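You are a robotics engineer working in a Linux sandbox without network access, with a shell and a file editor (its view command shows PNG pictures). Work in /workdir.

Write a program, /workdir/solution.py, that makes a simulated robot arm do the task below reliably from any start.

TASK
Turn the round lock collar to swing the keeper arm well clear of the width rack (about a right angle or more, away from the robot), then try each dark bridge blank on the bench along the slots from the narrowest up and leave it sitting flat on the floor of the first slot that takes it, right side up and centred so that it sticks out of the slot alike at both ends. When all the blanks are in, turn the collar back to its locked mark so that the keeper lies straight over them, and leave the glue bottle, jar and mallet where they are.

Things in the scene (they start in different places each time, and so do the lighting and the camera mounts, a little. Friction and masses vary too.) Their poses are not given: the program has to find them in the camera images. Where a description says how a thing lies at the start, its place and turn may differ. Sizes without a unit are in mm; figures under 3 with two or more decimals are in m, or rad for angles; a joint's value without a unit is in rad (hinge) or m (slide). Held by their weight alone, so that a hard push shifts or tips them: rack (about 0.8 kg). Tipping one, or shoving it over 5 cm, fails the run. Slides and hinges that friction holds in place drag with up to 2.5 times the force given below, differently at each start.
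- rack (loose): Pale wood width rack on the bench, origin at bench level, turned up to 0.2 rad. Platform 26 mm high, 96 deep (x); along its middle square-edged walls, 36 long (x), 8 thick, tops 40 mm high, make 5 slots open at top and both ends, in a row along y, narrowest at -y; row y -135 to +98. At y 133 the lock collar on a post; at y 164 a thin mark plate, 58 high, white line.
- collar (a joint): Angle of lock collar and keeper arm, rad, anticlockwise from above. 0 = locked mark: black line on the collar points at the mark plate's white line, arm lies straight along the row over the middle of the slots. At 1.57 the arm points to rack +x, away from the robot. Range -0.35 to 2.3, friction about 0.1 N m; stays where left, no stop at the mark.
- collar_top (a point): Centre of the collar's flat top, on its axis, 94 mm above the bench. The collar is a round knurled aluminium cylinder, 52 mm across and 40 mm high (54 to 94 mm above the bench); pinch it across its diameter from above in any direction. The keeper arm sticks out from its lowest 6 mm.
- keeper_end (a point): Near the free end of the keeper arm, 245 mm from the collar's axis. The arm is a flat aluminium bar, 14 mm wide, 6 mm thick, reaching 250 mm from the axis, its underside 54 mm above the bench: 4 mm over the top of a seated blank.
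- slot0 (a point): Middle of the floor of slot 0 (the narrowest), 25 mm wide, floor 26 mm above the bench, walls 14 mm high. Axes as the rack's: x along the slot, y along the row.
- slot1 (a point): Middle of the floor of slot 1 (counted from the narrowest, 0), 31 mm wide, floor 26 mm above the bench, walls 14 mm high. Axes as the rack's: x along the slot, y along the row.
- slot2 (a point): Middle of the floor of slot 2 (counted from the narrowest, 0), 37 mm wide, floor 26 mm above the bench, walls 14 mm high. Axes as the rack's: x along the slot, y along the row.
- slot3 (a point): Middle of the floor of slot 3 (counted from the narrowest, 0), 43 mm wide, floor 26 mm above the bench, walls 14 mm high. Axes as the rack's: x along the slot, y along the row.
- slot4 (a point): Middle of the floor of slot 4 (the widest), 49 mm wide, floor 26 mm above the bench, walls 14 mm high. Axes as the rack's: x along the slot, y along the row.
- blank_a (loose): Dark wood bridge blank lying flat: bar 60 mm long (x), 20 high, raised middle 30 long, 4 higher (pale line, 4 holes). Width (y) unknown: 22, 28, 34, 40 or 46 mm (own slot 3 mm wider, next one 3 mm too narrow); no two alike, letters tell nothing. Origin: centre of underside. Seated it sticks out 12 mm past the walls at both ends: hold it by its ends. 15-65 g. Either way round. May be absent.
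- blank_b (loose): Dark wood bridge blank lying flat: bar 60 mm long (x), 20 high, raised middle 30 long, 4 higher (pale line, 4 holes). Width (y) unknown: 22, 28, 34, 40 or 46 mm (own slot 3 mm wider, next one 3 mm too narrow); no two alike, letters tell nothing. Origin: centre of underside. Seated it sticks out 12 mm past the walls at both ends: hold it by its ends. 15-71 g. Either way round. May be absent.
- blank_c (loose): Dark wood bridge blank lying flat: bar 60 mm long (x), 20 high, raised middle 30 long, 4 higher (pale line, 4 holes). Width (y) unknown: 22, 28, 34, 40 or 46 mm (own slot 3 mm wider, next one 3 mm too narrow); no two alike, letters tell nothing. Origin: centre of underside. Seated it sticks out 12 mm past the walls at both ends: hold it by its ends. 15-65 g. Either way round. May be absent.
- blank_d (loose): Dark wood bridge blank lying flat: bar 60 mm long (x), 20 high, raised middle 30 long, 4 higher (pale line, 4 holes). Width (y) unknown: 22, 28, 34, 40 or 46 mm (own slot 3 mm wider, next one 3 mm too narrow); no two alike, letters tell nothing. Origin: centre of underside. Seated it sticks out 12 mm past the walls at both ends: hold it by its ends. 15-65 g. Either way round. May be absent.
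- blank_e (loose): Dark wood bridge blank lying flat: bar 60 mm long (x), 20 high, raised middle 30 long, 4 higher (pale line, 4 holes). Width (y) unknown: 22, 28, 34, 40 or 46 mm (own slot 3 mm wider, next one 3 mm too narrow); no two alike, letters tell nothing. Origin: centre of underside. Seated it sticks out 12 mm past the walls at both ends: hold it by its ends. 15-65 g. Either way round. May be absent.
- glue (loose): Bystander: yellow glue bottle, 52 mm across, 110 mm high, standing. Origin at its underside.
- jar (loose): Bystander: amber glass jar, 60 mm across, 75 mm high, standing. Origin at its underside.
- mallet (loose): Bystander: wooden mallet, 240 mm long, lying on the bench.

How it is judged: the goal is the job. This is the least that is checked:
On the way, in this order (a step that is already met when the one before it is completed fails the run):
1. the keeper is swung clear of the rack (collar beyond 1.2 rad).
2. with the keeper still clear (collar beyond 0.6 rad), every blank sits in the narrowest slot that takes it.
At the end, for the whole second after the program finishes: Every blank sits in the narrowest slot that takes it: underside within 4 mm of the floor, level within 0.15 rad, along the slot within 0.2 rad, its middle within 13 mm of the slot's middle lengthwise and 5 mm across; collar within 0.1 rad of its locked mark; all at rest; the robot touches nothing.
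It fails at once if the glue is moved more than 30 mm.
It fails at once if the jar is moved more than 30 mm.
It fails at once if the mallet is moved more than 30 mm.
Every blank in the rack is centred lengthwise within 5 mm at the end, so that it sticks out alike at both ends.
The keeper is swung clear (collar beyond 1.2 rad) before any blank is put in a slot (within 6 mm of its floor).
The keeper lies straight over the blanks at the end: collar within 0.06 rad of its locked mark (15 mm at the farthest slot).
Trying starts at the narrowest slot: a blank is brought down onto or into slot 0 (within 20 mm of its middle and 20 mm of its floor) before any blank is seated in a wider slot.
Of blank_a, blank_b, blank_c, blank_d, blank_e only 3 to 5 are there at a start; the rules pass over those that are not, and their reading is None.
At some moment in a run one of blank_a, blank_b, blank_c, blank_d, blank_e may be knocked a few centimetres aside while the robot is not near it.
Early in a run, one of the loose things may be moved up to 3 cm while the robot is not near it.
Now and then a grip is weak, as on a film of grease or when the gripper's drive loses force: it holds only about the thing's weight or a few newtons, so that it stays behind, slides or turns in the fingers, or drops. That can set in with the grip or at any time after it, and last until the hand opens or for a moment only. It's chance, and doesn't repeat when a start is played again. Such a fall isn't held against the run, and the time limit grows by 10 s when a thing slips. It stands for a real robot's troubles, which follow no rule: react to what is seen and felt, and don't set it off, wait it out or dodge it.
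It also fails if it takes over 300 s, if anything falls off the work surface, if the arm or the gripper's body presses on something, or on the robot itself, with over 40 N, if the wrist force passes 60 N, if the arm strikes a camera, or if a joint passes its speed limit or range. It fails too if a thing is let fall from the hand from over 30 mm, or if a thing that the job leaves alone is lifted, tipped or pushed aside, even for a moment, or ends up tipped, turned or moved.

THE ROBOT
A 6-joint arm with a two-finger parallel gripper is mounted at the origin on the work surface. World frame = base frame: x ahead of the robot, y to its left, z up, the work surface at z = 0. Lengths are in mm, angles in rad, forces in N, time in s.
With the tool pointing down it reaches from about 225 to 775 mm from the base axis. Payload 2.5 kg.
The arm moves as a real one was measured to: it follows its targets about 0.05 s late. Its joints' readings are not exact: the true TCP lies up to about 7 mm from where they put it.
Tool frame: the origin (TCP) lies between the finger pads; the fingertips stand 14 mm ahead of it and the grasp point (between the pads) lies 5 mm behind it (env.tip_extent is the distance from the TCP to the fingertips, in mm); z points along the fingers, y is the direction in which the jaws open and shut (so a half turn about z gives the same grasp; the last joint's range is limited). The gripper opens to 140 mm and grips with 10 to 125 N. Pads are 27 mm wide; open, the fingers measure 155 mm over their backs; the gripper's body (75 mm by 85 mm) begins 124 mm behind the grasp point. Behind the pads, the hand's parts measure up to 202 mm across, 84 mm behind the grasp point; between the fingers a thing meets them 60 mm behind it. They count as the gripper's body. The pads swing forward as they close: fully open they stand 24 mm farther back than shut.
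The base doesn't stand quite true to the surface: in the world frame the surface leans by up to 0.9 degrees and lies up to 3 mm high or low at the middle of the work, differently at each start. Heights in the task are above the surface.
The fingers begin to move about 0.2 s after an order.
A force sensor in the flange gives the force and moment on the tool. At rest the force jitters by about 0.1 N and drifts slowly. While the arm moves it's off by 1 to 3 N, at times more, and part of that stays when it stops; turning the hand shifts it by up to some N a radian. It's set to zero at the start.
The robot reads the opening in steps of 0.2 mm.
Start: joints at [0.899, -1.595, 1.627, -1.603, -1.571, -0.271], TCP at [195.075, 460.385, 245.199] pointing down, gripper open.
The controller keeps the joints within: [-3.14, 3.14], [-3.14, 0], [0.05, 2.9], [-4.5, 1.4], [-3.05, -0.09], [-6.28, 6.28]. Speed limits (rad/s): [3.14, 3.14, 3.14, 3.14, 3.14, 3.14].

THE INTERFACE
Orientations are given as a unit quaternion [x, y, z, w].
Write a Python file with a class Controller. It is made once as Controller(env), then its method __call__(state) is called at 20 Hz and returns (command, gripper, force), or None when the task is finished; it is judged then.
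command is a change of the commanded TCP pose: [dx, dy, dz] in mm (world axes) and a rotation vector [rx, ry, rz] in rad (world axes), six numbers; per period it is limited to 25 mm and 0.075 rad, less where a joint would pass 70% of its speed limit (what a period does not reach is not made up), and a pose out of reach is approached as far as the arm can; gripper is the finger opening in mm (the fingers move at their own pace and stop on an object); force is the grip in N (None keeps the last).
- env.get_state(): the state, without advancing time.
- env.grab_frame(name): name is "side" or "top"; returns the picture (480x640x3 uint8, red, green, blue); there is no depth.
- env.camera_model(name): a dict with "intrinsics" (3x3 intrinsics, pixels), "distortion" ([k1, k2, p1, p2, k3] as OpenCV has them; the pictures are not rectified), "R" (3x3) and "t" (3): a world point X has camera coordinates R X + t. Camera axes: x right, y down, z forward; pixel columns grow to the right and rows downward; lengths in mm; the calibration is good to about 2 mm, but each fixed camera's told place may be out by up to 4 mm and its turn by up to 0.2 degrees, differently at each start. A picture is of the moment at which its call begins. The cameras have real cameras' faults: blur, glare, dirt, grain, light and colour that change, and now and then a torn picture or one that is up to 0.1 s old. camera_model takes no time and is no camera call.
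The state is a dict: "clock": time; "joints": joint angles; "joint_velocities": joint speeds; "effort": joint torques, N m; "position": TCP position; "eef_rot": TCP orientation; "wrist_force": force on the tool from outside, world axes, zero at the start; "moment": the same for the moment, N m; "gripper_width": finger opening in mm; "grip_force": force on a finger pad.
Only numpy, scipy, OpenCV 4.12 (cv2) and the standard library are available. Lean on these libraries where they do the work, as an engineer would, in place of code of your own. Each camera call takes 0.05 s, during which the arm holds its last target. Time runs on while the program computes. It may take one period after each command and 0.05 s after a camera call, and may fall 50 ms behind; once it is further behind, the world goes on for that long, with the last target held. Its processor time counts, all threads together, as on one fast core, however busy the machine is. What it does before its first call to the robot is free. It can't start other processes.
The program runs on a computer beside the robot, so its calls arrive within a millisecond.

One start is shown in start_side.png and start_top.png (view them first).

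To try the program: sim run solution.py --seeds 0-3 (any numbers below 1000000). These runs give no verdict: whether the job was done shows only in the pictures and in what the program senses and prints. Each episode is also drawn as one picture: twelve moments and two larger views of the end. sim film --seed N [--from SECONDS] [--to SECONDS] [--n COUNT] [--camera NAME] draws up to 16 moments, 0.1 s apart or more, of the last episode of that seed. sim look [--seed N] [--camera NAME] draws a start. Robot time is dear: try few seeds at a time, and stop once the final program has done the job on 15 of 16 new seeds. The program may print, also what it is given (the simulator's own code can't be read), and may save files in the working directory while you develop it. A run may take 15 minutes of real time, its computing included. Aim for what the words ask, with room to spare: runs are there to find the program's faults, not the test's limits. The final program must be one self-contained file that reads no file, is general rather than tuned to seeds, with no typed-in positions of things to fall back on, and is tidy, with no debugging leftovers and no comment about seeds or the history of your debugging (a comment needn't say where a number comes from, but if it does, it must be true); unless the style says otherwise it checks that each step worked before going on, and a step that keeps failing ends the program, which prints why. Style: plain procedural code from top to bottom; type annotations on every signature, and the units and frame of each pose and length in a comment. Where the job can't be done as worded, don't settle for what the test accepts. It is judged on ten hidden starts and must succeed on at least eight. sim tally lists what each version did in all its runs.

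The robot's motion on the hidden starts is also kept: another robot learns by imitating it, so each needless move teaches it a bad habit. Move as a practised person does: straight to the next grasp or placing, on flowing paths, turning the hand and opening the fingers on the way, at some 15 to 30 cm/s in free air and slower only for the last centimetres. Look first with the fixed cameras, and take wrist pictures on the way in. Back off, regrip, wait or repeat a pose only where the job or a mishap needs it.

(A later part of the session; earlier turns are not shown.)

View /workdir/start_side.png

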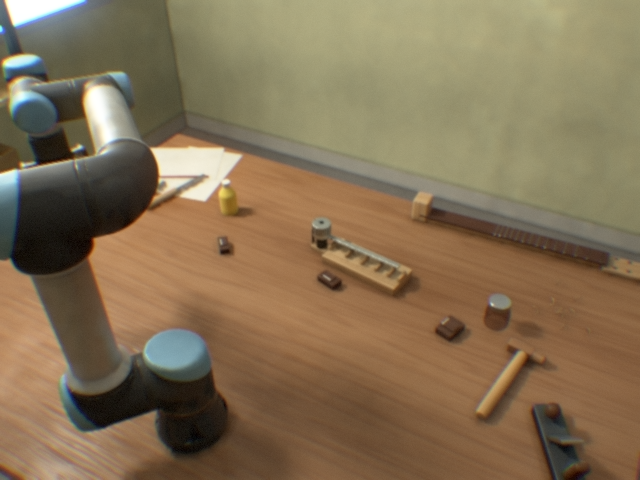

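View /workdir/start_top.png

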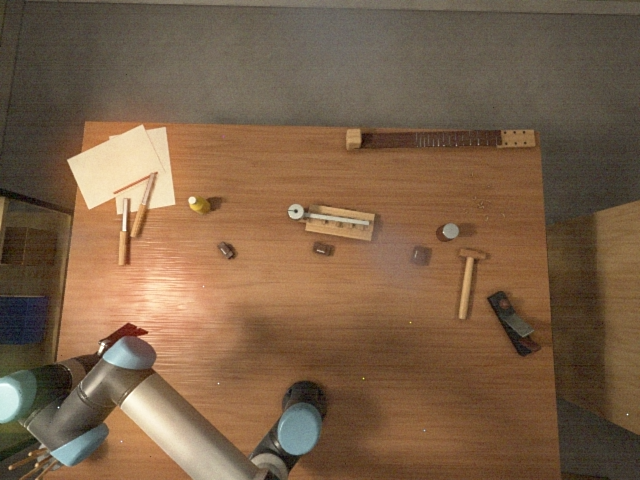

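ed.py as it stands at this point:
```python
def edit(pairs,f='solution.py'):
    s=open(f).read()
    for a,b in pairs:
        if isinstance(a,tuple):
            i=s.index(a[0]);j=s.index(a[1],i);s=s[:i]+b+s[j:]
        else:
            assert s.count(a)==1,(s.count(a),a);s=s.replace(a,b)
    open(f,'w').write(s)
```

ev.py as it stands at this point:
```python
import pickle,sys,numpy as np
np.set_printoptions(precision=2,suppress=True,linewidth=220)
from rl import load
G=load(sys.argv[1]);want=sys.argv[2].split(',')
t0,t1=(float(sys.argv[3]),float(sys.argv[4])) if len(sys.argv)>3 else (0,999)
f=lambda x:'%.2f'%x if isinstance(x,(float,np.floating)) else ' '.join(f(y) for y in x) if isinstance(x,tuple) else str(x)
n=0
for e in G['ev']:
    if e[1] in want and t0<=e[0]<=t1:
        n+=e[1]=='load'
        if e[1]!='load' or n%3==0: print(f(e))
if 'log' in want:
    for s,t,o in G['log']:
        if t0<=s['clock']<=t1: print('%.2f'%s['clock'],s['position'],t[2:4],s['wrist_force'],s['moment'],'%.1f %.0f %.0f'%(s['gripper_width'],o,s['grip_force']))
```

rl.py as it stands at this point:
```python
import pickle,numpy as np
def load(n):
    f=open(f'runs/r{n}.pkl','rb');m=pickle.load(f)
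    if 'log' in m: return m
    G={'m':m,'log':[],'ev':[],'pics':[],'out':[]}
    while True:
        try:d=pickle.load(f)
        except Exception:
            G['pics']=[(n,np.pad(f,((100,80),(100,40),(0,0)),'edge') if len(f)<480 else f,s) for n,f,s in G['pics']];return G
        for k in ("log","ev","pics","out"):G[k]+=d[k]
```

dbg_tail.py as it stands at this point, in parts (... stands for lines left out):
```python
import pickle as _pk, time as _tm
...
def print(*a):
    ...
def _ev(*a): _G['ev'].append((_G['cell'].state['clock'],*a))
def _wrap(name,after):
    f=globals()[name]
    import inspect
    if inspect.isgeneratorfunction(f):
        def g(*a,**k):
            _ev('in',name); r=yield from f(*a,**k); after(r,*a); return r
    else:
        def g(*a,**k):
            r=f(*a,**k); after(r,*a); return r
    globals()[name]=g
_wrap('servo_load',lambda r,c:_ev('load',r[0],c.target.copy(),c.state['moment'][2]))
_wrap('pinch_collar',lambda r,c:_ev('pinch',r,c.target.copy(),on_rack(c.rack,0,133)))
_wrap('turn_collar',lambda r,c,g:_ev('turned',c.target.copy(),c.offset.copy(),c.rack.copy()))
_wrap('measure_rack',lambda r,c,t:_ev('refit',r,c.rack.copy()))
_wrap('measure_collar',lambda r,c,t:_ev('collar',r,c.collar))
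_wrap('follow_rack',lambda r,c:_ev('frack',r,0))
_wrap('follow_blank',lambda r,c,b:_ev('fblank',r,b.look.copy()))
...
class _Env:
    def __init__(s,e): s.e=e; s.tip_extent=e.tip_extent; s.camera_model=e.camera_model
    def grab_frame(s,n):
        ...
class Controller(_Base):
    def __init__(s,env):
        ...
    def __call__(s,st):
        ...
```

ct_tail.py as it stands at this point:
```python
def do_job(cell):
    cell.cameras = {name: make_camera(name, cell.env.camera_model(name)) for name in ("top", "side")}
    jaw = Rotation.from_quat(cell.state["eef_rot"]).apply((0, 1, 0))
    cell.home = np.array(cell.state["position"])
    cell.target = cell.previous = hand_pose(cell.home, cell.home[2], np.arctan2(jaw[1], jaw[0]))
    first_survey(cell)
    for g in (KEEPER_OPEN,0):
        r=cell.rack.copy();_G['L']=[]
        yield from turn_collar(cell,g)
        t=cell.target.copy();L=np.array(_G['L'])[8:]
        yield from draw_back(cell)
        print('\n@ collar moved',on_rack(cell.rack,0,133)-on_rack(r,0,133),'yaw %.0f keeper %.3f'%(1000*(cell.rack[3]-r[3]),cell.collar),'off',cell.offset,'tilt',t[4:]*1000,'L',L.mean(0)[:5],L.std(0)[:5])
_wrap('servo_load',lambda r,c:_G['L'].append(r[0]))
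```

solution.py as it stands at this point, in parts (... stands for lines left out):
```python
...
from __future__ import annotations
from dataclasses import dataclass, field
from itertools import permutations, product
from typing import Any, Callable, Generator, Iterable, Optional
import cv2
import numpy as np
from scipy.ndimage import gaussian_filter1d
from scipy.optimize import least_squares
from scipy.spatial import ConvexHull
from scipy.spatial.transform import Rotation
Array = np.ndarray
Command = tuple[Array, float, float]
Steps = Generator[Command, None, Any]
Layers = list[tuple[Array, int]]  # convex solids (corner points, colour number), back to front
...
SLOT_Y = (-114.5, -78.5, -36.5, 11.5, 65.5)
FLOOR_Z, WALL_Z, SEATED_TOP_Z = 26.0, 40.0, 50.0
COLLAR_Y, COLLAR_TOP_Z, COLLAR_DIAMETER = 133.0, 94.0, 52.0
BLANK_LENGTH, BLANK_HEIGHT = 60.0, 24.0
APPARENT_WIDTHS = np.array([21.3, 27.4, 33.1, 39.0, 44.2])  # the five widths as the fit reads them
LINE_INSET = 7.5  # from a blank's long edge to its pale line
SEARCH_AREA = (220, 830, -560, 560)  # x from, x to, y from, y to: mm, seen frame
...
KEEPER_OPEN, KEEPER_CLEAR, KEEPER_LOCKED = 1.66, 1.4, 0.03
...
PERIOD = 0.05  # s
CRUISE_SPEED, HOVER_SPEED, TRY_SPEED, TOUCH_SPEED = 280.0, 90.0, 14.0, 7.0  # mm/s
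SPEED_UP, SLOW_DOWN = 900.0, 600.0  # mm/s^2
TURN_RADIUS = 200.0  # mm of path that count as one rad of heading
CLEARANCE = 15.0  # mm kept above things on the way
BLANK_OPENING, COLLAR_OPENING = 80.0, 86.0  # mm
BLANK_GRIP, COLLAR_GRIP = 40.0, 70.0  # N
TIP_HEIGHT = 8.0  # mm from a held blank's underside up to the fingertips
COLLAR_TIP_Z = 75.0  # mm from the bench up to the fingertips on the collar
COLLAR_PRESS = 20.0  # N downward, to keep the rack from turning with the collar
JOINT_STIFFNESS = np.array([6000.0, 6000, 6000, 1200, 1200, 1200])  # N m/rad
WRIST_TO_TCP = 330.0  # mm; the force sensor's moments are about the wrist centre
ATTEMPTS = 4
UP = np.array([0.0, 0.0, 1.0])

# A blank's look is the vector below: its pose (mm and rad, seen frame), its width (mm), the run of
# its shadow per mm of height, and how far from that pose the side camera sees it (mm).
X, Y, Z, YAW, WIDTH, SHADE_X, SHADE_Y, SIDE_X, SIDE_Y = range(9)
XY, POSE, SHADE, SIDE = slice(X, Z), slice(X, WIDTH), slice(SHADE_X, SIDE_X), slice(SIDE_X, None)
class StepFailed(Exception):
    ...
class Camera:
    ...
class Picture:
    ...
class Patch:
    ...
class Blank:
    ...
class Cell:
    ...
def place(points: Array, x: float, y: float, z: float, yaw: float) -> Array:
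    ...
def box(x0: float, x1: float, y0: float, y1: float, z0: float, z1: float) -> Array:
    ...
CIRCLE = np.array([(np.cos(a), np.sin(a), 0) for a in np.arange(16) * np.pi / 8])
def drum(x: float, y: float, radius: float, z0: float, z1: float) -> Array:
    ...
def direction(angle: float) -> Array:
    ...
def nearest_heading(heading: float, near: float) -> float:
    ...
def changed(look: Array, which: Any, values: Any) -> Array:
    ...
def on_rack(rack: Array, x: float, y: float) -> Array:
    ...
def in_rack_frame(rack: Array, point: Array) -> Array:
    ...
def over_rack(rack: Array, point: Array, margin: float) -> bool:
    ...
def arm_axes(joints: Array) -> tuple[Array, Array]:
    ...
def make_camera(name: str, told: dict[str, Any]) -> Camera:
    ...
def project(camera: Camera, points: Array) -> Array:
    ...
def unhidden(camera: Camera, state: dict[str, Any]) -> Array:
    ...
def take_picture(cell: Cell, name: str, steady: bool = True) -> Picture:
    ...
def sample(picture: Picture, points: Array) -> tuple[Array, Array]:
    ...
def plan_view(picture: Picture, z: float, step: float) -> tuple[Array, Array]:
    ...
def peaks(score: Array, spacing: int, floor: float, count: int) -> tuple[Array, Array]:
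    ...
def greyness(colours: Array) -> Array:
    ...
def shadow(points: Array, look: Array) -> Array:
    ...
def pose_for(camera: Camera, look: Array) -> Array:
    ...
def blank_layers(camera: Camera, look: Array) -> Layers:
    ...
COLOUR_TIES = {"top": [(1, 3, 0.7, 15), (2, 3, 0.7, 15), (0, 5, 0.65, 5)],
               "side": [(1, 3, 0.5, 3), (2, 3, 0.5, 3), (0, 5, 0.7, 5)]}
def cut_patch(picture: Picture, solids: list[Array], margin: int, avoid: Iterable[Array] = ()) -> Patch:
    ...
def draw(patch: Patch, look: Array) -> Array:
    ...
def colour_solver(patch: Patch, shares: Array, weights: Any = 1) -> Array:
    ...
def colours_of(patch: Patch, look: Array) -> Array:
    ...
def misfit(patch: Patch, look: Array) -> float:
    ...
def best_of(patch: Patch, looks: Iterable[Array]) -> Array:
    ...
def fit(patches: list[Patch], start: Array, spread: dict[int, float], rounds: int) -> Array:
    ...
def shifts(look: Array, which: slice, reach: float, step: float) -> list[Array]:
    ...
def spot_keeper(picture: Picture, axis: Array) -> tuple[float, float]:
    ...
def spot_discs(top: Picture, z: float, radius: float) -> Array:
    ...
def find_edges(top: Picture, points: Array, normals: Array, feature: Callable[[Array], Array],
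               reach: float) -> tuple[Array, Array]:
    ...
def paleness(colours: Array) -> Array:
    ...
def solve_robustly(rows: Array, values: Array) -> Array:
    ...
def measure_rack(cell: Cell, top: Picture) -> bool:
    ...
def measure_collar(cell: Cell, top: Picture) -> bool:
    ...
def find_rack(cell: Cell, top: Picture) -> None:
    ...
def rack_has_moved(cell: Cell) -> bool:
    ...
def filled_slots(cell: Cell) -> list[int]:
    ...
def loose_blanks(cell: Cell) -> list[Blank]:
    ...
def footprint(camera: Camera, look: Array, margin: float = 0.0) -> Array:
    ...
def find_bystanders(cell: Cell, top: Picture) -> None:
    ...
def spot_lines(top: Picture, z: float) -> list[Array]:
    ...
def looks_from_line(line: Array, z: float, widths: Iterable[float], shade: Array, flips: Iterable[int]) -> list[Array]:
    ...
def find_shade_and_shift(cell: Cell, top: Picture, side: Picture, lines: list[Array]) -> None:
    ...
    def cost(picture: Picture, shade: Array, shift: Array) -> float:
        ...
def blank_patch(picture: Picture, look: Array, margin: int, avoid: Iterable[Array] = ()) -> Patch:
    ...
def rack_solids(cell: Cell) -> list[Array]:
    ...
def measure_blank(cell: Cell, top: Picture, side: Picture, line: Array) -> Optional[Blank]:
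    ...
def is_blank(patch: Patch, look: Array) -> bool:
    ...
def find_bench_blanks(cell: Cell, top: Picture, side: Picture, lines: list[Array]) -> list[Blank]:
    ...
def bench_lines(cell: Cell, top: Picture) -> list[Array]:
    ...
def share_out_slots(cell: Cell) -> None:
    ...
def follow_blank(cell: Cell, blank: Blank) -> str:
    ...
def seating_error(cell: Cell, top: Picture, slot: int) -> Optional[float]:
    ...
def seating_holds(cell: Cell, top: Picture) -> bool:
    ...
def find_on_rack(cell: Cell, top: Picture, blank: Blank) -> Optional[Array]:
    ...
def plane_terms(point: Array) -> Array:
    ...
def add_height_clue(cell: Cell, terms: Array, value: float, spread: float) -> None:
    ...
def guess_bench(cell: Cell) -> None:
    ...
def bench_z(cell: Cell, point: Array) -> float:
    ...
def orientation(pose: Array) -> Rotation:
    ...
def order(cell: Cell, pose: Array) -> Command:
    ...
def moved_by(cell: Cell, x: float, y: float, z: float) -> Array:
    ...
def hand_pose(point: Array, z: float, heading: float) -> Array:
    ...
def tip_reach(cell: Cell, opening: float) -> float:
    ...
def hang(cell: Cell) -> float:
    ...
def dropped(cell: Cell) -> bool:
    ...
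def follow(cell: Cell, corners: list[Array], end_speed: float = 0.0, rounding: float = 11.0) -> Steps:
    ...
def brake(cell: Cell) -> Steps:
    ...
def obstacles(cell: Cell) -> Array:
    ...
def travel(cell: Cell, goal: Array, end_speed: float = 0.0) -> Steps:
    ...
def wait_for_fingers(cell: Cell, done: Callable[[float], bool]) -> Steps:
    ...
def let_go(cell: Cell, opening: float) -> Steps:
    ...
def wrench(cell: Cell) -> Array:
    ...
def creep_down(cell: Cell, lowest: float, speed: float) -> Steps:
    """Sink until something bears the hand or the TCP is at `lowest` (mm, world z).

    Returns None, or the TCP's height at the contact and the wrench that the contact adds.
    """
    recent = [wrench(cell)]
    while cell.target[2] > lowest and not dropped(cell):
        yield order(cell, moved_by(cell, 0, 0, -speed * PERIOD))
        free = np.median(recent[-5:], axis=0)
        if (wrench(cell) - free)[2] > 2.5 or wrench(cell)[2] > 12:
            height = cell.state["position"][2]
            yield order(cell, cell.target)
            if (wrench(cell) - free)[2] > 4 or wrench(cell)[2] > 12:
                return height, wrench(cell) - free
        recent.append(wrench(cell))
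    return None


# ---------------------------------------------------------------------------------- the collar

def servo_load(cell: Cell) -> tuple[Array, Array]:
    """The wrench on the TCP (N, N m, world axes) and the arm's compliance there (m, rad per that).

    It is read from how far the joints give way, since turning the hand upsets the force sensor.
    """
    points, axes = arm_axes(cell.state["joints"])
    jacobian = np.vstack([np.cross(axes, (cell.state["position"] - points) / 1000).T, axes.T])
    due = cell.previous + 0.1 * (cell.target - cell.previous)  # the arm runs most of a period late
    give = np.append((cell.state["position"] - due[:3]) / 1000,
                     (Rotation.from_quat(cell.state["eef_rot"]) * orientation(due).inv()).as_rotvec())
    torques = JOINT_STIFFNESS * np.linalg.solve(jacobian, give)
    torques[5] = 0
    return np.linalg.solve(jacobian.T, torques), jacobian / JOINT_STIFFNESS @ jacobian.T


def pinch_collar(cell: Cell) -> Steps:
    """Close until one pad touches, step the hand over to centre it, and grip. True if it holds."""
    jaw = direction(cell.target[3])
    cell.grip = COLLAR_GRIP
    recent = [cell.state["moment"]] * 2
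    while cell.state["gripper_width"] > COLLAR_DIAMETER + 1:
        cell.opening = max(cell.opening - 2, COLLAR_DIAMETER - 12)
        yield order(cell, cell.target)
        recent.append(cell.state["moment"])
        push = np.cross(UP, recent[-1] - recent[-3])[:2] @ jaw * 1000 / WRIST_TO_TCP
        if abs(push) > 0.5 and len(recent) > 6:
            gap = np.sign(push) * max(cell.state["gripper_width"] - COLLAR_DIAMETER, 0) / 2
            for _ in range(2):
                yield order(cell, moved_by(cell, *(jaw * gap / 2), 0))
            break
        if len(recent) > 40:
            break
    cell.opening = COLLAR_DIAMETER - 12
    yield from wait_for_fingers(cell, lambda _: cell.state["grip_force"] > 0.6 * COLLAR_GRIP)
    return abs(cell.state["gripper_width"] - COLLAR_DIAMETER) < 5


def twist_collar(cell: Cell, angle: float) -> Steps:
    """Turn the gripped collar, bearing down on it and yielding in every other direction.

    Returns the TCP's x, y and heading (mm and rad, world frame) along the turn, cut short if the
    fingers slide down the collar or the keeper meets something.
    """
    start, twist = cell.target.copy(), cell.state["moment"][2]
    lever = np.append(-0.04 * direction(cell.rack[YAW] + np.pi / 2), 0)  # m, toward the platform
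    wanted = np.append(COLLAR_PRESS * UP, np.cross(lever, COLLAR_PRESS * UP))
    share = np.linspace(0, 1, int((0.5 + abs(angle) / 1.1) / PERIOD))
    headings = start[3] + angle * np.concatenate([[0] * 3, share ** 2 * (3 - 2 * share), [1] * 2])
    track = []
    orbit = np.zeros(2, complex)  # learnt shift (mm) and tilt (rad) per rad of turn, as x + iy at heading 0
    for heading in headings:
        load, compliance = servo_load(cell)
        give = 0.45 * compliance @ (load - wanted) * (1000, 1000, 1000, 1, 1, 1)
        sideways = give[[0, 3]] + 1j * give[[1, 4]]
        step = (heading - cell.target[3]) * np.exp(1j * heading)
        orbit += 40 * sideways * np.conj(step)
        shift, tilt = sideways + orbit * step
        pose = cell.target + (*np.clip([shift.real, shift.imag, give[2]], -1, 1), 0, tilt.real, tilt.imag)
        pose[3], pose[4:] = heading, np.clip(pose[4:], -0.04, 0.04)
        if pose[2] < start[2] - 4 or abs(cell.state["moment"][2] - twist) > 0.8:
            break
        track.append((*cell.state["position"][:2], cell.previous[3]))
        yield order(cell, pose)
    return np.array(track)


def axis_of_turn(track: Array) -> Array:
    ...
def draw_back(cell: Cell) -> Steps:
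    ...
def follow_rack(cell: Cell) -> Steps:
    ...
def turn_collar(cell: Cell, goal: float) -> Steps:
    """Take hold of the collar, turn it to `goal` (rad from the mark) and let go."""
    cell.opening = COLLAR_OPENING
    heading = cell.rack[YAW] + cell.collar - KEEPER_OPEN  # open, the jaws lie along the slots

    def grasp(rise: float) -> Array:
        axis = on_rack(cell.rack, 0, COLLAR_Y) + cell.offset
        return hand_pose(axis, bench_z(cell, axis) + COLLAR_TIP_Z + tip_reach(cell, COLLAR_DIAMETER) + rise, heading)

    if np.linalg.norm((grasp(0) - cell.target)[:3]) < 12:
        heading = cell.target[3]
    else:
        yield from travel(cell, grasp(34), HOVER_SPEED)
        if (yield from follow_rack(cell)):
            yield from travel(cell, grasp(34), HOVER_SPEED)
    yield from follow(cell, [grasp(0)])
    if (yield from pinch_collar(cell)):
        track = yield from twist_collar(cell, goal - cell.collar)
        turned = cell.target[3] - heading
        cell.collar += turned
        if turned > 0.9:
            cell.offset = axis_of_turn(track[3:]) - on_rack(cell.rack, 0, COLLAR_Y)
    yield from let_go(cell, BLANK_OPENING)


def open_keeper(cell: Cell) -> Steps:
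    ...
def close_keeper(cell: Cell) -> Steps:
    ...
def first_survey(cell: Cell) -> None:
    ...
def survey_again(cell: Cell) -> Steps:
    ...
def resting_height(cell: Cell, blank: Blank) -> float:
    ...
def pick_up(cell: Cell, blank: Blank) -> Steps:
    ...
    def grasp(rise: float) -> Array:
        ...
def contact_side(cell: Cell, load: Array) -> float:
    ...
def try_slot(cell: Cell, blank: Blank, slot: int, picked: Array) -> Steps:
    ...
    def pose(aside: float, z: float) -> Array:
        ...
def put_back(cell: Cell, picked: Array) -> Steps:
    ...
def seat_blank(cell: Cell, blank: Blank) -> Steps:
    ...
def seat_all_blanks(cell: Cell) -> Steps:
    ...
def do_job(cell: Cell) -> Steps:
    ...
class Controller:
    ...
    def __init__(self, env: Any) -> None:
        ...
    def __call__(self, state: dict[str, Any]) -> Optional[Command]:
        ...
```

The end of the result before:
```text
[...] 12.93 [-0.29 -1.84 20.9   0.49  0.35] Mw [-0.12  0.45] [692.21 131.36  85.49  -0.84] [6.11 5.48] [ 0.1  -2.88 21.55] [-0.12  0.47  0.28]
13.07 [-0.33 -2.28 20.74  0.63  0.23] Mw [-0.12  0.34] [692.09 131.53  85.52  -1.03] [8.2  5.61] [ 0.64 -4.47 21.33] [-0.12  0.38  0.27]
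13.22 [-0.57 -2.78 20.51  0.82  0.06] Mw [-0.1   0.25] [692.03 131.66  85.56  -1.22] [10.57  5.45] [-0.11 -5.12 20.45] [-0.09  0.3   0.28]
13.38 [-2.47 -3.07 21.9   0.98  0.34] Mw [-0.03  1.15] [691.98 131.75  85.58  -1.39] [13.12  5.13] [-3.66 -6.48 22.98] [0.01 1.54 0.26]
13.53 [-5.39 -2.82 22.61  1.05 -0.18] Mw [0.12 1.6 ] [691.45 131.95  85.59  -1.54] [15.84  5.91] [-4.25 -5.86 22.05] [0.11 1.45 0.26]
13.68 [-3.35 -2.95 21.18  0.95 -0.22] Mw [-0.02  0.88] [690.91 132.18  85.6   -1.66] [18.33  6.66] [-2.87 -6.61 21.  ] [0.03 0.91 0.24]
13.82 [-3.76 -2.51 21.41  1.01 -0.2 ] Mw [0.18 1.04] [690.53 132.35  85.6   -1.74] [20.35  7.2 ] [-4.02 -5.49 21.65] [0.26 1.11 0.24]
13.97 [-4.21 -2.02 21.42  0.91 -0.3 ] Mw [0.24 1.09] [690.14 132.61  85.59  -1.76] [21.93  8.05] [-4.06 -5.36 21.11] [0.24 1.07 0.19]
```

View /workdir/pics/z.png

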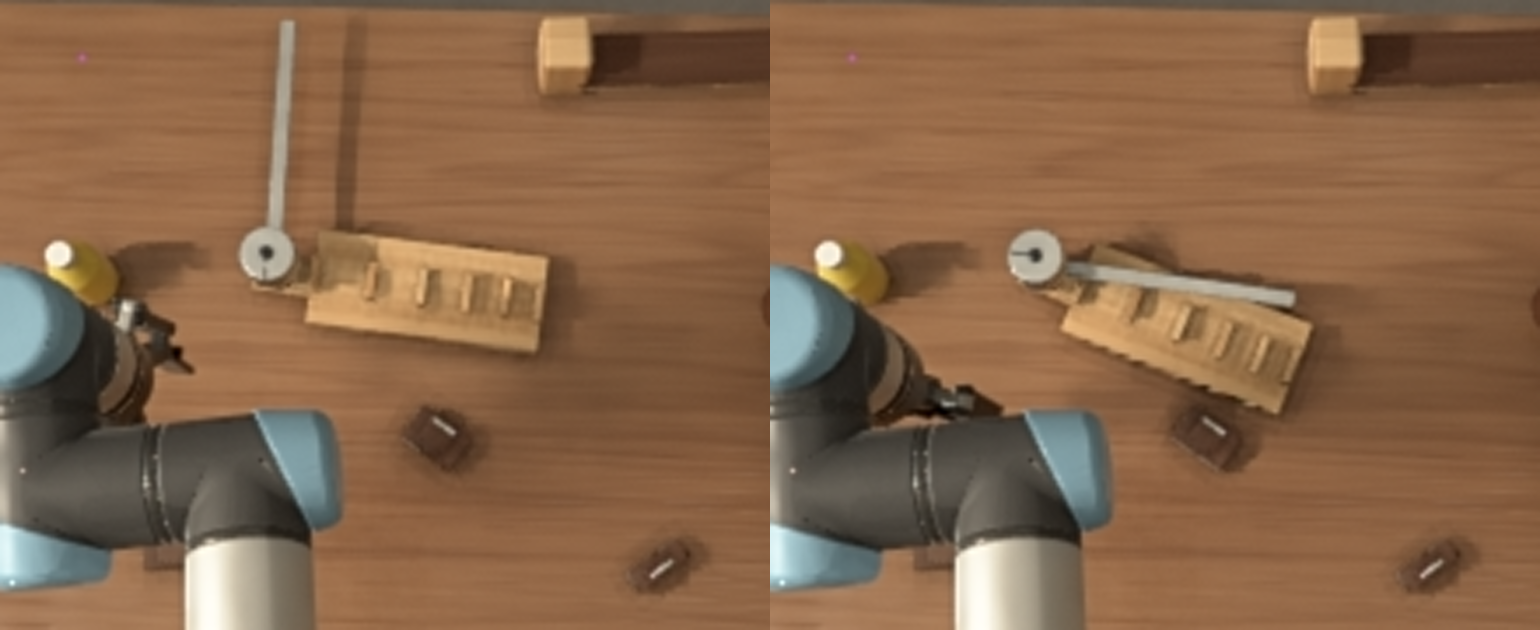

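```bash
cd /workdir; python3 - <<'E'
from ed import edit
edit([
(("def servo_load","def pinch_collar"),'''def servo_load(cell: Cell) -> Array:
    """The wrench on the hand as the joints' giving way tells it (like `wrench`, but free of drift)."""
    points, axes = arm_axes(cell.state["joints"])
    levers = (np.array([cell.state["position"], points[5]])[:, None] - points) / 1000
    at_tcp, at_wrist = (np.vstack([np.cross(axes, lever).T, axes.T]) for lever in levers)
    due = cell.previous + 0.1 * (cell.target - cell.previous)  # the arm runs most of a period late
    give = np.append((cell.state["position"] - due[:3]) / 1000,
                     (Rotation.from_quat(cell.state["eef_rot"]) * orientation(due).inv()).as_rotvec())
    torques = JOINT_STIFFNESS * np.linalg.solve(at_tcp, give)
    torques[5] = 0  # the last joint lags because it is turning
    return np.linalg.solve(at_wrist.T, torques)


'''),
(("    start, twist = cell.target.copy()","        if pose[2] < start"),'''    start, twist = cell.target.copy(), cell.state["moment"][2]
    lever = -PRESS_LEVER / 1000 * np.append(direction(cell.rack[YAW] + np.pi / 2), 0)
    share = np.linspace(0, 1, int((0.5 + abs(angle) / 1.05) / PERIOD))
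    headings = start[3] + angle * np.concatenate([[0] * 3, share ** 2 * (3 - 2 * share), [1] * 2])
    drift = wrench(cell) - servo_load(cell)  # turning the hand upsets the force sensor
    orbit = 0j  # the TCP's path round the axis, learnt on the way: mm per rad as x + iy at heading 0
    track = []
    for heading in headings:
        drift += 0.2 * (wrench(cell) - servo_load(cell) - drift)
        force, moment = np.split(wrench(cell) - drift, 2)
        moment += np.cross(WRIST_TO_TCP / 1000 * UP, force) - np.cross(lever, COLLAR_PRESS * UP)
        step = (heading - cell.target[3]) * np.exp(1j * heading)
        give = 0.05 * complex(*force[:2])
        orbit += 40 * give * np.conj(step)
        shift = give + orbit * step
        pose = cell.target + (*np.clip([shift.real, shift.imag, 0.03 * (force[2] - COLLAR_PRESS)], -1, 1),
                              0, *np.clip(0.0012 * moment[:2], -0.003, 0.003))
        pose[3], pose[4:] = heading, np.clip(pose[4:], -0.05, 0.05)
'''),
("JOINT_STIFFNESS =","PRESS_LEVER = 45.0  # mm from the collar's axis toward the platform, where that press should bear\nJOINT_STIFFNESS ="),
("start[2] - 4 or","start[2] - 5 or"),
])
s=open('dbg_tail.py').read().replace("_ev('load',r[0],","_ev('load',r+np.r_[0,0,0,np.cross(.33*UP,r[:3])],");open('dbg_tail.py','w').write(s)
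s=open('ct_tail.py').read().replace("append(r[0])","append(r+np.r_[0,0,0,np.cross(.33*UP,r[:3])])");open('ct_tail.py','w').write(s)
E
rm -f runs/k_*; cat solution.py dbg_tail.py ct_tail.py > dbg.py; sim run dbg.py --seeds 1,5,9,7 | grep -E '@|seed.*: (ran|stop)|rror|peak'; mv runs/k_64.215* runs/r7.pkl; rm runs/k_*; python3 ev.py 7 load | cut -c1-130
```

```text
seed 1: ran (16.32 s, 0.57 s of it while the program computed)
  peaks (forces smoothed over 0.04 s; joint_speed as a share of its limit): {'wrist_N': 21.05, 'joint_speed': 0.39}
    @ collar moved [-0.17  0.12] yaw 1 keeper 1.658 off [ 7.45 -7.41] tilt [24.87  9.38] L [ 0.07 -1.15 19.46 -0.29 -0.28] [1.83 1.12 1.24 0.36 0.49]
    @ collar moved [0.01 0.05] yaw 0 keeper 0.001 off [ 7.45 -7.41] tilt [ 9.25 -5.82] L [ 0.55  0.11 19.71 -0.92 -0.23] [1.63 0.73 1.24 0.57 0.5 ]
seed 5: ran (17.14 s, 0.49 s of it while the program computed)
  peaks (forces smoothed over 0.04 s; joint_speed as a share of its limit): {'wrist_N': 21.3, 'joint_speed': 0.4}
    @ collar moved [0.14 0.2 ] yaw -2 keeper 1.663 off [ 4.45 -2.51] tilt [ 19.3  -24.46] L [ 0.63 -0.84 19.21 -0.58 -0.56] [2.89 1.79 1.77 0.58 0.91]
    @ collar moved [-0.12  0.04] yaw 0 keeper -0.004 off [ 4.45 -2.51] tilt [33.38 11.73] L [-0.49 -0.   19.67 -0.36  0.17] [2.56 0.57 1.21 0.21 0.87]
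seed 9: ran (16.67 s, 0.52 s of it while the program computed)
  peaks (forces smoothed over 0.04 s; joint_speed as a share of its limit): {'wrist_N': 20.98, 'joint_speed': 0.39}
    @ collar moved [-0.32  0.76] yaw 3 keeper 1.662 off [ 0.64 -1.2 ] tilt [ 1.16 24.38] L [-0.26 -0.08 19.58 -0.78  0.01] [1.7  0.86 1.41 0.52 0.51]
    @ collar moved [3.93 2.14] yaw -54 keeper 0.047 off [ 0.64 -1.2 ] tilt [ 3.31 24.02] L [ 0.04  0.44 19.13 -0.92 -0.04] [2.13 0.93 1.84 0.51 0.62]
seed 7: ran (17.12 s, 0.57 s of it while the program computed)
  peaks (forces smoothed over 0.04 s; joint_speed as a share of its limit): {'wrist_N': 21.19, 'joint_speed': 0.39}
    @ collar moved [-0.02 -0.04] yaw 0 keeper 1.663 off [ 5.33 -1.44] tilt [ 17.77 -30.7 ] L [ 0.2  -1.43 19.59 -0.51 -0.53] [2.14 1.75 1.02 0.49 0.62]
    @ collar moved [-0.16  0.07] yaw 0 keeper 0.001 off [ 5.33 -1.44] tilt [37.21 -5.43] L [-0.2   0.42 19.67 -0.38 -0.05] [3.68 0.68 1.28 0.34 1.19]
5.22 load [-11.67  -5.51   4.41   1.44  -3.15  -0.  ] [688.22 131.65  87.36  -1.74   0.    -0.  ] -0.07
5.37 load [ 0.01  0.32 12.57 -0.62  0.52 -0.  ] [687.33 131.34  86.51  -1.74   0.01  -0.  ] -0.08
5.52 load [ 3.59  1.79 18.17 -1.48  1.93 -0.  ] [687.22 131.45  85.94  -1.72   0.01  -0.  ] -0.26
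5.67 load [-6.01 -2.22 18.65 -0.61 -1.08 -0.01] [687.04 131.42  85.79  -1.64   0.    -0.  ] -0.28
5.82 load [-2.89 -2.92 17.75 -0.96 -1.12 -0.01] [686.65 131.06  85.65  -1.53   0.    -0.  ] -0.29
5.97 load [ 1.68 -3.46 18.36 -1.19 -0.19 -0.03] [686.49 130.49  85.46  -1.39   0.    -0.01] -0.31
6.12 load [ 1.06 -4.03 18.9  -1.03 -0.62 -0.03] [686.66 129.61  85.31  -1.23   0.    -0.01] -0.30
6.27 load [-0.21 -3.67 18.64 -0.86 -1.35 -0.03] [687.   128.55  85.22  -1.05   0.    -0.01] -0.30
6.42 load [ 2.68 -2.45 19.07 -0.68 -0.6  -0.03] [687.56 127.42  85.14  -0.86   0.    -0.01] -0.29
6.57 load [ 0.54 -1.41 19.56 -0.31 -1.2  -0.02] [688.37 126.45  85.09  -0.68   0.    -0.02] -0.27
6.72 load [-0.16 -0.28 19.93 -0.28 -1.23 -0.01] [689.26 125.75  85.1   -0.51   0.    -0.02] -0.26
6.87 load [ 1.96  0.52 20.94 -0.14 -0.21 -0.  ] [690.02 125.29  85.11  -0.36   0.01  -0.02] -0.27
7.02 load [ 0.57  0.39 21.01  0.04 -0.49  0.  ] [690.77 125.11  85.16  -0.24   0.01  -0.03] -0.24
7.17 load [ 0.33  0.29 20.98  0.06 -0.29  0.  ] [691.34 125.06  85.24  -0.16   0.01  -0.03] -0.24
7.32 load [-0.03  0.04 20.65  0.09 -0.28  0.  ] [691.63 125.08  85.31  -0.11   0.01  -0.03] -0.23
11.77 load [-2.87  0.04  6.38 -0.03  0.14 -0.  ] [693.66 130.39  87.74  -0.11   0.     0.  ] -0.08
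11.87 load [-9.34 -1.    7.36  0.38 -2.22  0.  ] [693.28 130.4   86.99  -0.11   0.    -0.  ] -0.10
12.02 load [ 4.6   1.59 16.05 -0.37  2.71  0.01] [692.59 130.39  86.29  -0.11   0.01  -0.  ] 0.01
12.17 load [-2.    0.52 18.31 -0.25  0.62  0.01] [692.61 130.47  85.95  -0.15   0.01   0.  ] 0.25
12.32 load [-8.31 -0.87 16.26  0.15 -2.53  0.  ] [692.24 130.5   85.78  -0.24   0.01   0.  ] 0.26
12.47 load [ 5.16  1.15 19.88 -0.24  1.84  0.  ] [691.83 130.5   85.56  -0.37   0.01   0.  ] 0.26
12.62 load [ 4.18  0.94 21.19 -0.23  1.78  0.01] [691.99 130.57  85.46  -0.52   0.02   0.  ] 0.25
12.77 load [-7.07 -1.15 19.03  0.15 -2.1   0.  ] [692.09 130.67  85.51  -0.69   0.02   0.  ] 0.27
12.92 load [-0.61 -0.07 18.15 -0.1  -0.82 -0.01] [691.71 130.66  85.46  -0.88   0.02   0.  ] 0.25
13.07 load [ 6.73  0.98 20.86 -0.3   1.86 -0.01] [691.78 130.64  85.34  -1.06   0.03  -0.  ] 0.23
13.22 load [-2.51  0.42 19.84 -0.37 -1.03 -0.01] [691.92 130.65  85.38  -1.24   0.03  -0.  ] 0.25
13.37 load [ 1.05  1.04 20.38 -0.63  0.07 -0.01] [691.83 130.65  85.33  -1.41   0.03  -0.  ] 0.22
13.52 load [ 1.77  1.4  20.65 -0.85  0.31 -0.01] [691.85 130.73  85.33  -1.55   0.03  -0.  ] 0.22
13.67 load [ 1.2   0.95 20.58 -0.89  0.19 -0.01] [691.89 130.84  85.36  -1.67   0.04  -0.01] 0.21
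13.82 load [ 1.92  0.61 21.1  -0.81  0.64 -0.01] [691.93 130.88  85.4   -1.74   0.04  -0.01] 0.19
13.97 load [-0.17  0.18 20.53 -0.77  0.04 -0.  ] [692.04 130.93  85.45  -1.77   0.04  -0.01] 0.19
```

```bash
cd /workdir; sed -i 's/drift += 0.2 \*/drift += 0.12 */' solution.py; cat > ct.sh <<'E'
rm -f runs/k_*; cat solution.py dbg_tail.py ct_tail.py > dbg.py; sim run dbg.py --seeds $1 | grep -E '@|seed.*: stop|rror'
E
bash ct.sh 9;  mv runs/k_* runs/r9.pkl; cat > tl.py <<'E'
from rl import load
import numpy as np,sys
np.set_printoptions(precision=2,suppress=True,linewidth=220)
G=load(sys.argv[1]);S={round(s['clock'],3):s for s,_,_ in G['log']}
E=[e for e in G['ev'] if e[1]=='load' and e[0]>float(sys.argv[2])]
for e in E[::2]:
    s=S[round(e[0],3)];print('%.2f'%e[0],e[2][:5],e[3][:4],e[3][4:]*1000,s['wrist_force'],s['moment'],s['gripper_width'],'%.0f'%s['grip_force'])
E
python3 tl.py 9 9; python3 ev.py 9 log 10.3 11.5
```

```text
    @ collar moved [-0.47  1.  ] yaw 4 keeper 1.660 off [ 1.22 -0.99] tilt [-5.24 36.78] L [-0.4  -0.2  19.83 -0.85  0.16] [1.71 1.04 1.47 0.51 0.49]
    @ collar moved [10.    4.64] yaw -140 keeper 0.134 off [ 1.22 -0.99] tilt [ 1.62 43.76] L [ 0.5   1.81 18.85 -0.97  0.19] [2.5  0.89 2.05 0.46 0.53]
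11.36 [ 9.95  3.68  5.07 -0.94  3.44] [673.93 179.87  84.28   0.11] [0. 0.] [2.27 2.26 1.61] [ 0.35 -0.55 -0.02] 49.504 44
11.41 [25.58  8.34 12.23 -2.59 10.22] [674.43 180.05  83.83   0.11] [-0.05  3.  ] [-1.33  1.47  7.36] [ 0.05  0.63 -0.05] 48.39900000000001 67
11.51 [-8.12 -0.4  13.69 -0.04 -0.1 ] [675.   180.37  83.46   0.11] [-0.64  9.  ] [-8.35  0.48 16.05] [-0.27  2.85 -0.1 ] 48.39900000000001 68
11.61 [-3.72  0.62 16.11 -0.38  1.34] [674.98 180.56  83.33   0.11] [-0.74 15.  ] [-7.15  0.47 15.49] [-0.25  2.15  0.03] 48.39900000000001 68
11.71 [-2.88  0.8  14.08 -0.13 -0.1 ] [675.03 180.74  83.12   0.08] [-0.41 20.71] [-2.96  2.01 13.1 ] [0.24 0.34 0.24] 48.39900000000001 68
11.81 [-0.63  1.48 16.08 -0.41  0.37] [675.27 181.01  82.85   0.04] [ 0.06 24.9 ] [-3.36  1.72 16.64] [-0.02  0.57  0.25] 48.39900000000001 69
11.91 [-1.44  0.81 17.37 -0.38 -0.05] [675.43 181.22  82.74  -0.02] [ 0.62 28.34] [-2.89  0.54 17.78] [-0.2   0.34  0.27] 48.39900000000001 69
12.01 [ 2.07  1.4  18.65 -0.81  0.98] [675.65 181.37  82.66  -0.1 ] [ 1.47 31.23] [-1.86 -0.13 18.22] [-0.36  0.01  0.29] 48.39900000000001 69
12.11 [-0.49  0.67 18.26 -0.64 -0.27] [675.95 181.48  82.58  -0.2 ] [ 2.37 33.56] [-2.24  0.95 18.1 ] [-0.43 -0.11  0.3 ] 48.39900000000001 69
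12.21 [ 2.78  2.   17.02 -0.54 -0.87] [676.31 181.72  82.46  -0.3 ] [ 2.6  34.71] [ 2.46  1.58 16.37] [ 0.28 -2.15  0.28] 48.39900000000001 69
12.31 [ 5.93  2.96 19.78 -0.94  0.68] [677.08 182.01  82.33  -0.41] [ 3.76 34.88] [ 0.64  1.49 19.65] [-0.   -1.46  0.29] 48.39900000000001 69
12.41 [ 5.39  4.02 21.06 -1.54  0.75] [677.89 182.38  82.36  -0.53] [ 3.99 35.23] [-0.35  1.32 19.83] [-0.2  -1.21  0.3 ] 48.39900000000001 69
12.51 [ 3.65  3.07 21.32 -1.47  0.4 ] [678.75 182.77  82.4   -0.66] [ 3.64 35.62] [-0.37  0.29 19.55] [-0.44 -1.01  0.32] 48.39900000000001 69
12.61 [ 4.22  2.98 21.68 -1.66  0.87] [679.76 183.09  82.43  -0.78] [ 3.19 36.6 ] [-1.37  0.49 19.71] [-0.65 -0.76  0.32] 48.39900000000001 69
12.71 [ 2.49  2.29 21.56 -1.52  0.51] [680.78 183.38  82.48  -0.9 ] [ 2.23 37.64] [-1.89 -0.34 19.84] [-0.8  -0.5   0.33] 48.39900000000001 69
12.81 [ 0.27  1.87 20.88 -1.46 -0.02] [681.76 183.56  82.52  -1.02] [ 1.45 38.7 ] [-3.51 -0.56 19.52] [-0.84 -0.19  0.34] 48.39900000000001 69
12.91 [ 2.4   2.81 21.27 -1.84  1.18] [682.6  183.7   82.56  -1.14] [ 0.36 39.38] [-4.07 -0.61 19.16] [-0.85  0.04  0.33] 48.39900000000001 69
13.01 [ 0.15  2.44 19.14 -1.61  0.47] [683.32 183.84  82.56  -1.24] [-0.89 40.17] [-4.07 -0.55 17.17] [-0.73  0.13  0.32] 48.39900000000001 69
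13.11 [-1.48  2.09 16.97 -1.26 -0.22] [683.92 183.96  82.45  -1.33] [-1.97 40.9 ] [-4.35 -0.61 15.7 ] [-0.46  0.13  0.31] 48.39900000000001 69
13.21 [-2.62  1.89 15.   -0.82 -1.01] [684.36 184.06  82.26  -1.41] [-2.21 40.96] [-5.08 -1.71 17.61] [-0.28  0.29  0.31] 48.39900000000001 69
13.31 [ 1.25  1.67 19.33 -0.77  1.47] [684.58 184.04  82.17  -1.48] [-1.27 41.08] [-6.07 -2.26 18.85] [-0.3   0.85  0.32] 48.39900000000001 69
13.41 [-2.79  1.01 19.29 -0.66  0.18] [684.61 184.03  82.13  -1.52] [-0.31 41.75] [-6.91 -2.07 18.96] [-0.32  0.98  0.32] 48.39900000000001 69
13.51 [-2.09  0.58 19.72 -0.6   0.43] [684.48 184.07  82.09  -1.55] [ 0.4  42.37] [-6.18 -2.68 18.79] [-0.42  0.85  0.33] 48.39900000000001 69
13.61 [-1.5   0.38 19.7  -0.65  0.51] [684.3  184.1   82.05  -1.55] [ 1.25 43.27] [-5.85 -2.85 18.68] [-0.54  0.7   0.33] 48.39900000000001 69
10.31 [674.92 179.99  84.08] [84.28  0.11] [-0.01  1.19 -0.13] [-0.02 -0.02 -0.02] 86.0 80 0
10.36 [674.98 179.99  84.18] [84.28  0.11] [ 0.1   1.27 -0.23] [-0.02 -0.02 -0.01] 86.0 78 0
10.41 [675.01 179.99  84.25] [84.28  0.11] [ 0.08  1.17 -0.02] [-0.02 -0.01 -0.01] 86.0 76 0
10.46 [675.   180.    84.27] [84.28  0.11] [ 0.15  1.22 -0.06] [-0.02 -0.02 -0.02] 84.0 74 0
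10.51 [675.01 180.    84.27] [84.28  0.11] [-0.12  1.31 -0.06] [-0.02 -0.01 -0.01] 82.0 72 0
10.56 [675.01 180.    84.28] [84.28  0.11] [ 0.14  1.35 -0.19] [-0.01 -0.01 -0.02] 80.0 70 0
10.61 [675.   180.01  84.28] [84.28  0.11] [0.01 1.39 0.04] [-0.02 -0.01 -0.01] 78.0 68 0
10.66 [675.   180.    84.27] [84.28  0.11] [-0.06  1.11 -0.24] [-0.02 -0.02 -0.01] 76.0 66 0
10.71 [675.01 179.99  84.27] [84.28  0.11] [-0.07  1.17 -0.16] [-0.02 -0.02 -0.01] 74.0 64 0
10.76 [675.   179.99  84.28] [84.28  0.11] [0.   1.06 0.09] [-0.02 -0.01 -0.01] 72.0 62 0
10.81 [675.01 179.99  84.28] [84.28  0.11] [-0.08  1.35 -0.07] [-0.01 -0.02 -0.01] 70.1 60 0
10.86 [675.01 179.99  84.27] [84.28  0.11] [-0.11  1.27 -0.02] [-0.03 -0.01 -0.01] 68.1 58 0
10.91 [675.01 180.    84.29] [84.28  0.11] [ 0.03  1.15 -0.04] [-0.02 -0.01 -0.01] 66.1 56 0
10.96 [675.01 179.99  84.28] [84.28  0.11] [-0.04  1.27 -0.16] [-0.03 -0.02 -0.02] 64.1 54 0
11.01 [675.   179.99  84.27] [84.28  0.11] [-0.27  1.34 -0.18] [-0.02 -0.01 -0.01] 62.1 52 0
11.06 [675.01 180.    84.29] [84.28  0.11] [-0.11  1.25 -0.12] [-0.02 -0.02 -0.01] 60.1 50 0
11.11 [675.01 179.99  84.28] [84.28  0.11] [-0.04  1.44 -0.13] [-0.02 -0.02 -0.01] 58.1 48 0
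11.16 [675.   180.    84.27] [84.28  0.11] [-0.24  1.33 -0.25] [-0.02 -0.02 -0.02] 56.1 46 0
11.21 [674.75 180.03  84.27] [84.28  0.11] [-3.24  1.14  1.93] [-0.09  1.09 -0.04] 54.1 46 2
11.26 [674.61 180.09  84.29] [84.28  0.11] [-1.84  1.34  1.07] [ 0.09  0.69 -0.04] 52.2 46 1
11.31 [674.37 180.05  84.48] [84.28  0.11] [1.18 2.12 0.71] [ 0.28 -0.27 -0.03] 50.8 40 21
11.36 [674.27 180.05  84.67] [83.83  0.11] [2.27 2.26 1.61] [ 0.35 -0.55 -0.02] 49.5 40 44
11.41 [674.32 180.11  84.75] [83.56  0.11] [-1.33  1.47  7.36] [ 0.05  0.63 -0.05] 48.4 40 67
11.46 [674.56 180.25  84.68] [83.46  0.11] [-6.59  0.89 13.87] [-0.13  2.28 -0.07] 48.4 40 68
```

```bash
cd /workdir; python3 - <<'E'
from ed import edit
edit([
("def twist_collar(cell: Cell, angle: float)","def twist_collar(cell: Cell, angle: float, unloaded: Array)"),
("    Returns the TCP's x, y and heading","    `unloaded` is the force sensor's reading with the hand free.\n    Returns the TCP's x, y and heading"),
("    drift = wrench(cell) - servo_load(cell)  # turning the hand upsets the force sensor\n","    drift, drift_rate = unloaded.copy(), np.zeros(6)  # the sensor's error, and how it grows per rad of turn\n"),
("""        drift += 0.2 * (wrench(cell) - servo_load(cell) - drift)
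""".replace("0.2","0.12"),"""        turn, surprise = heading - cell.target[3], np.clip(wrench(cell) - servo_load(cell) - drift, -4, 4)
        drift_rate += 2.5 * turn * surprise
        drift += turn * drift_rate + min(4 * abs(turn), 0.15) * surprise
"""),
("step = (heading - cell.target[3]) * np.exp","step = turn * np.exp"),
("np.clip(0.0012 * moment[:2], -0.003, 0.003)","np.clip(0.001 * moment[:2], -0.002, 0.002)"),
("    return abs(cell.state[\"gripper_width\"] - COLLAR_DIAMETER) < 5","    return np.median(recent[-8:], axis=0) if abs(cell.state[\"gripper_width\"] - COLLAR_DIAMETER) < 6 else None"),
("""and grip. True if it holds.\"\"\"""","""and grip.

    Returns the force sensor's reading from before the touch, or None if the collar was missed.
    \"\"\""""),
('recent = [cell.state["moment"]] * 2','recent = [wrench(cell)] * 2'),
('recent.append(cell.state["moment"])','recent.append(wrench(cell))'),
("np.cross(UP, recent[-1] - recent[-3])","np.cross(UP, (recent[-1] - recent[-3])[3:])"),
("""    if (yield from pinch_collar(cell)):
        track = yield from twist_collar(cell, goal - cell.collar)""","""    unloaded = yield from pinch_collar(cell)
    if unloaded is not None:
        track = yield from twist_collar(cell, goal - cell.collar, unloaded)"""),
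])
E
bash ct.sh 0-3,5,7,9,12; mv runs/k_64.215* runs/r7.pkl;  python3 tl.py 7 9
```

```text
    @ collar moved [0.23 0.31] yaw 0 keeper 1.660 off [-0.63 -3.26] tilt [ 14.09 -18.94] L [ 0.75 -0.45 19.58 -0.49 -0.14] [1.77 1.16 1.16 0.4  0.63]
    @ collar moved [-0.32  0.1 ] yaw 1 keeper -0.006 off [-0.63 -3.26] tilt [29.03  7.06] L [-0.38  0.6  19.54 -0.5   0.22] [1.27 0.54 1.02 0.22 0.43]
    @ collar moved [-0.16  0.12] yaw 0 keeper 1.658 off [ 7.43 -7.42] tilt [23.84  9.19] L [ 0.29 -1.15 19.54 -0.22 -0.11] [1.59 1.2  1.   0.29 0.45]
    @ collar moved [0.08 0.06] yaw 0 keeper -0.000 off [ 7.43 -7.42] tilt [ 7.46 -1.79] L [ 0.59 -0.1  19.72 -0.88 -0.12] [1.22 1.05 1.24 0.52 0.47]
    @ collar moved [-0.    0.04] yaw 2 keeper 1.668 off [-0.   -2.83] tilt [ 2.05 -1.14] L [ 0.07 -0.06 19.85 -0.87  0.07] [1.33 0.73 0.75 0.48 0.72]
    @ collar moved [0.39 0.07] yaw -6 keeper -0.006 off [-0.   -2.83] tilt [33.68 15.65] L [ 0.25  0.04 19.69 -0.21  0.61] [1.24 0.68 0.75 0.23 0.43]
    @ collar moved [-0.01 -0.1 ] yaw 0 keeper 1.662 off [4.06 1.1 ] tilt [  8.42 -23.  ] L [ 0.55 -0.87 19.57 -0.77 -0.69] [1.33 1.71 1.13 0.49 0.51]
    @ collar moved [-0.48  0.  ] yaw 2 keeper -0.003 off [4.06 1.1 ] tilt [37.38  3.05] L [-0.02  0.17 19.7  -0.14  0.01] [1.01 0.56 0.68 0.21 0.34]
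    @ collar moved [0.15 0.16] yaw -2 keeper 1.663 off [ 4.46 -2.52] tilt [ 19.95 -23.92] L [ 0.56 -0.86 19.42 -0.47 -0.48] [1.67 1.87 1.13 0.44 0.56]
    @ collar moved [-0.1   0.04] yaw 0 keeper -0.004 off [ 4.46 -2.52] tilt [33.16 10.75] L [-0.3   0.08 19.52 -0.24  0.25] [1.45 0.57 0.96 0.19 0.51]
    @ collar moved [-0.02 -0.04] yaw 0 keeper 1.663 off [ 5.33 -1.43] tilt [ 15.12 -29.87] L [ 0.39 -1.32 19.41 -0.52 -0.7 ] [1.52 1.88 1.44 0.46 0.44]
    @ collar moved [-0.19  0.09] yaw 1 keeper 0.001 off [ 5.33 -1.43] tilt [36.85 -5.61] L [ 0.03  0.34 19.51 -0.2  -0.04] [1.51 0.36 0.98 0.22 0.47]
    @ collar moved [-0.07  0.61] yaw 1 keeper 1.664 off [-0.25 -1.53] tilt [ 9.13 10.24] L [-0.19 -0.24 19.63 -0.61  0.12] [1.48 0.87 0.65 0.44 0.64]
    @ collar moved [-0.01  0.01] yaw -0 keeper -0.004 off [-0.25 -1.53] tilt [ 3.39 11.63] L [ 0.41  0.04 19.69 -1.05  0.2 ] [1.07 0.8  1.15 0.48 0.58]
    @ collar moved [-0.05  0.28] yaw -3 keeper 1.665 off [ 3.18 -1.86] tilt [ -1.62 -16.48] L [-0.04 -0.44 19.47 -1.04 -0.37] [1.49 1.25 1.04 0.45 0.64]
    @ collar moved [-0.26  0.29] yaw 1 keeper -0.005 off [ 3.18 -1.86] tilt [21.94 -3.17] L [-0.07 -0.17 19.61 -0.43 -0.01] [1.23 0.61 1.03 0.21 0.36]
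11.97 [-2.84  0.04  6.35 -0.04  0.11] [693.66 130.4   87.74  -0.11] [0. 0.] [-3.82  0.43  5.37] [-0.03  0.96 -0.08] 48.841 69
12.07 [-3.4   0.26  9.44 -0.05  0.18] [693.27 130.41  86.95  -0.11] [ 1.71 -0.49] [-5.03  0.22 12.76] [-0.03  1.57 -0.09] 48.841 69
12.17 [-0.01  0.79 13.77 -0.19  1.24] [692.86 130.4   86.54  -0.11] [ 3.52 -0.44] [-2.32  0.72 14.65] [ 0.06  1.07 -0.09] 48.841 70
12.27 [-1.74  0.36 15.26 -0.08  0.35] [692.69 130.42  86.24  -0.12] [5.3  0.29] [-1.93  0.58 16.34] [-0.02  0.95  0.24] 48.841 70
12.37 [-3.41  0.13 16.39 -0.03 -0.38] [692.51 130.42  86.02  -0.15] [7.01 0.84] [-2.22  0.82 18.01] [-0.01  0.89  0.25] 48.841 70
12.47 [ 0.06  0.65 17.96 -0.17  0.7 ] [692.33 130.45  85.87  -0.21] [8.65 1.13] [-0.95  0.47 18.38] [-0.    0.61  0.26] 48.841 70
12.57 [-0.11  0.48 18.5  -0.1   0.46] [692.22 130.46  85.75  -0.28] [10.44  1.54] [-0.07  0.42 19.02] [0.03 0.5  0.25] 48.841 70
12.67 [ 0.75  0.61 19.55 -0.14  0.81] [692.19 130.5   85.65  -0.37] [12.2   2.33] [-0.06  0.61 19.48] [0.01 0.52 0.26] 48.841 70
12.77 [-3.4  -0.28 18.93  0.08 -0.76] [692.08 130.56  85.62  -0.47] [13.79  2.86] [-0.65  0.01 19.9 ] [-0.08  0.51  0.26] 48.841 70
12.87 [ 2.33  0.46 19.65 -0.1   0.91] [691.97 130.56  85.56  -0.57] [15.67  2.94] [ 0.79  0.24 19.6 ] [-0.01  0.05  0.27] 48.841 70
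12.97 [ 0.43 -0.15 19.42  0.13  0.13] [691.93 130.61  85.52  -0.69] [17.49  2.95] [ 1.2  -0.32 20.16] [-0.01  0.04  0.26] 48.841 70
13.07 [ 1.96  0.23 20.25 -0.03  0.79] [692.   130.61  85.49  -0.81] [19.62  3.41] [ 0.79 -1.64 20.43] [-0.06  0.09  0.26] 48.841 70
13.17 [-2.77  0.02 19.12  0.03 -0.98] [691.97 130.55  85.49  -0.94] [21.97  3.39] [ 0.15 -0.71 20.54] [0.   0.13 0.25] 48.841 70
13.27 [-0.41  0.29 19.17  0.03 -0.37] [691.87 130.55  85.44  -1.06] [24.01  2.73] [ 1.29 -1.29 19.55] [ 0.01 -0.17  0.24] 48.841 70
13.37 [ 0.98  0.69 19.89 -0.08  0.07] [691.86 130.52  85.37  -1.18] [26.28  2.11] [ 1.34 -1.88 20.58] [ 0.02 -0.22  0.23] 48.841 70
13.47 [-0.48  0.96 19.58 -0.23 -0.58] [691.82 130.54  85.36  -1.3 ] [28.27  1.24] [ 1.51 -1.4  19.98] [ 0.02 -0.29  0.24] 48.841 70
13.57 [-0.77  0.78 19.45 -0.24 -0.82] [691.77 130.62  85.33  -1.41] [29.9   0.12] [ 1.55 -1.89 20.34] [-0.11 -0.39  0.22] 48.841 70
13.67 [ 1.31  0.9  20.03 -0.41 -0.08] [691.77 130.71  85.31  -1.51] [31.23 -0.98] [ 1.39 -2.62 19.94] [-0.25 -0.44  0.21] 48.841 70
13.77 [ 0.1   0.39 19.95 -0.36 -0.5 ] [691.76 130.76  85.29  -1.6 ] [32.63 -2.13] [ 1.5  -2.93 20.86] [-0.38 -0.36  0.21] 48.841 70
13.87 [ 1.82  0.46 20.57 -0.48  0.21] [691.81 130.81  85.32  -1.67] [33.84 -2.9 ] [ 1.18 -2.83 20.17] [-0.47 -0.37  0.2 ] 48.841 70
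13.97 [ 1.14  0.1  20.84 -0.45  0.13] [691.86 130.86  85.32  -1.72] [34.76 -3.59] [ 1.   -3.01 20.53] [-0.59 -0.17  0.2 ] 48.841 70
14.07 [ 0.09 -0.07 20.52 -0.5  -0.2 ] [691.88 130.89  85.35  -1.76] [35.56 -4.11] [ 0.34 -3.28 20.77] [-0.69 -0.11  0.19] 48.841 70
14.17 [ 0.73  0.15 20.41 -0.65  0.  ] [691.87 130.91  85.38  -1.77] [36.17 -4.83] [ 0.58 -3.69 20.68] [-0.75 -0.18  0.18] 48.841 70
```

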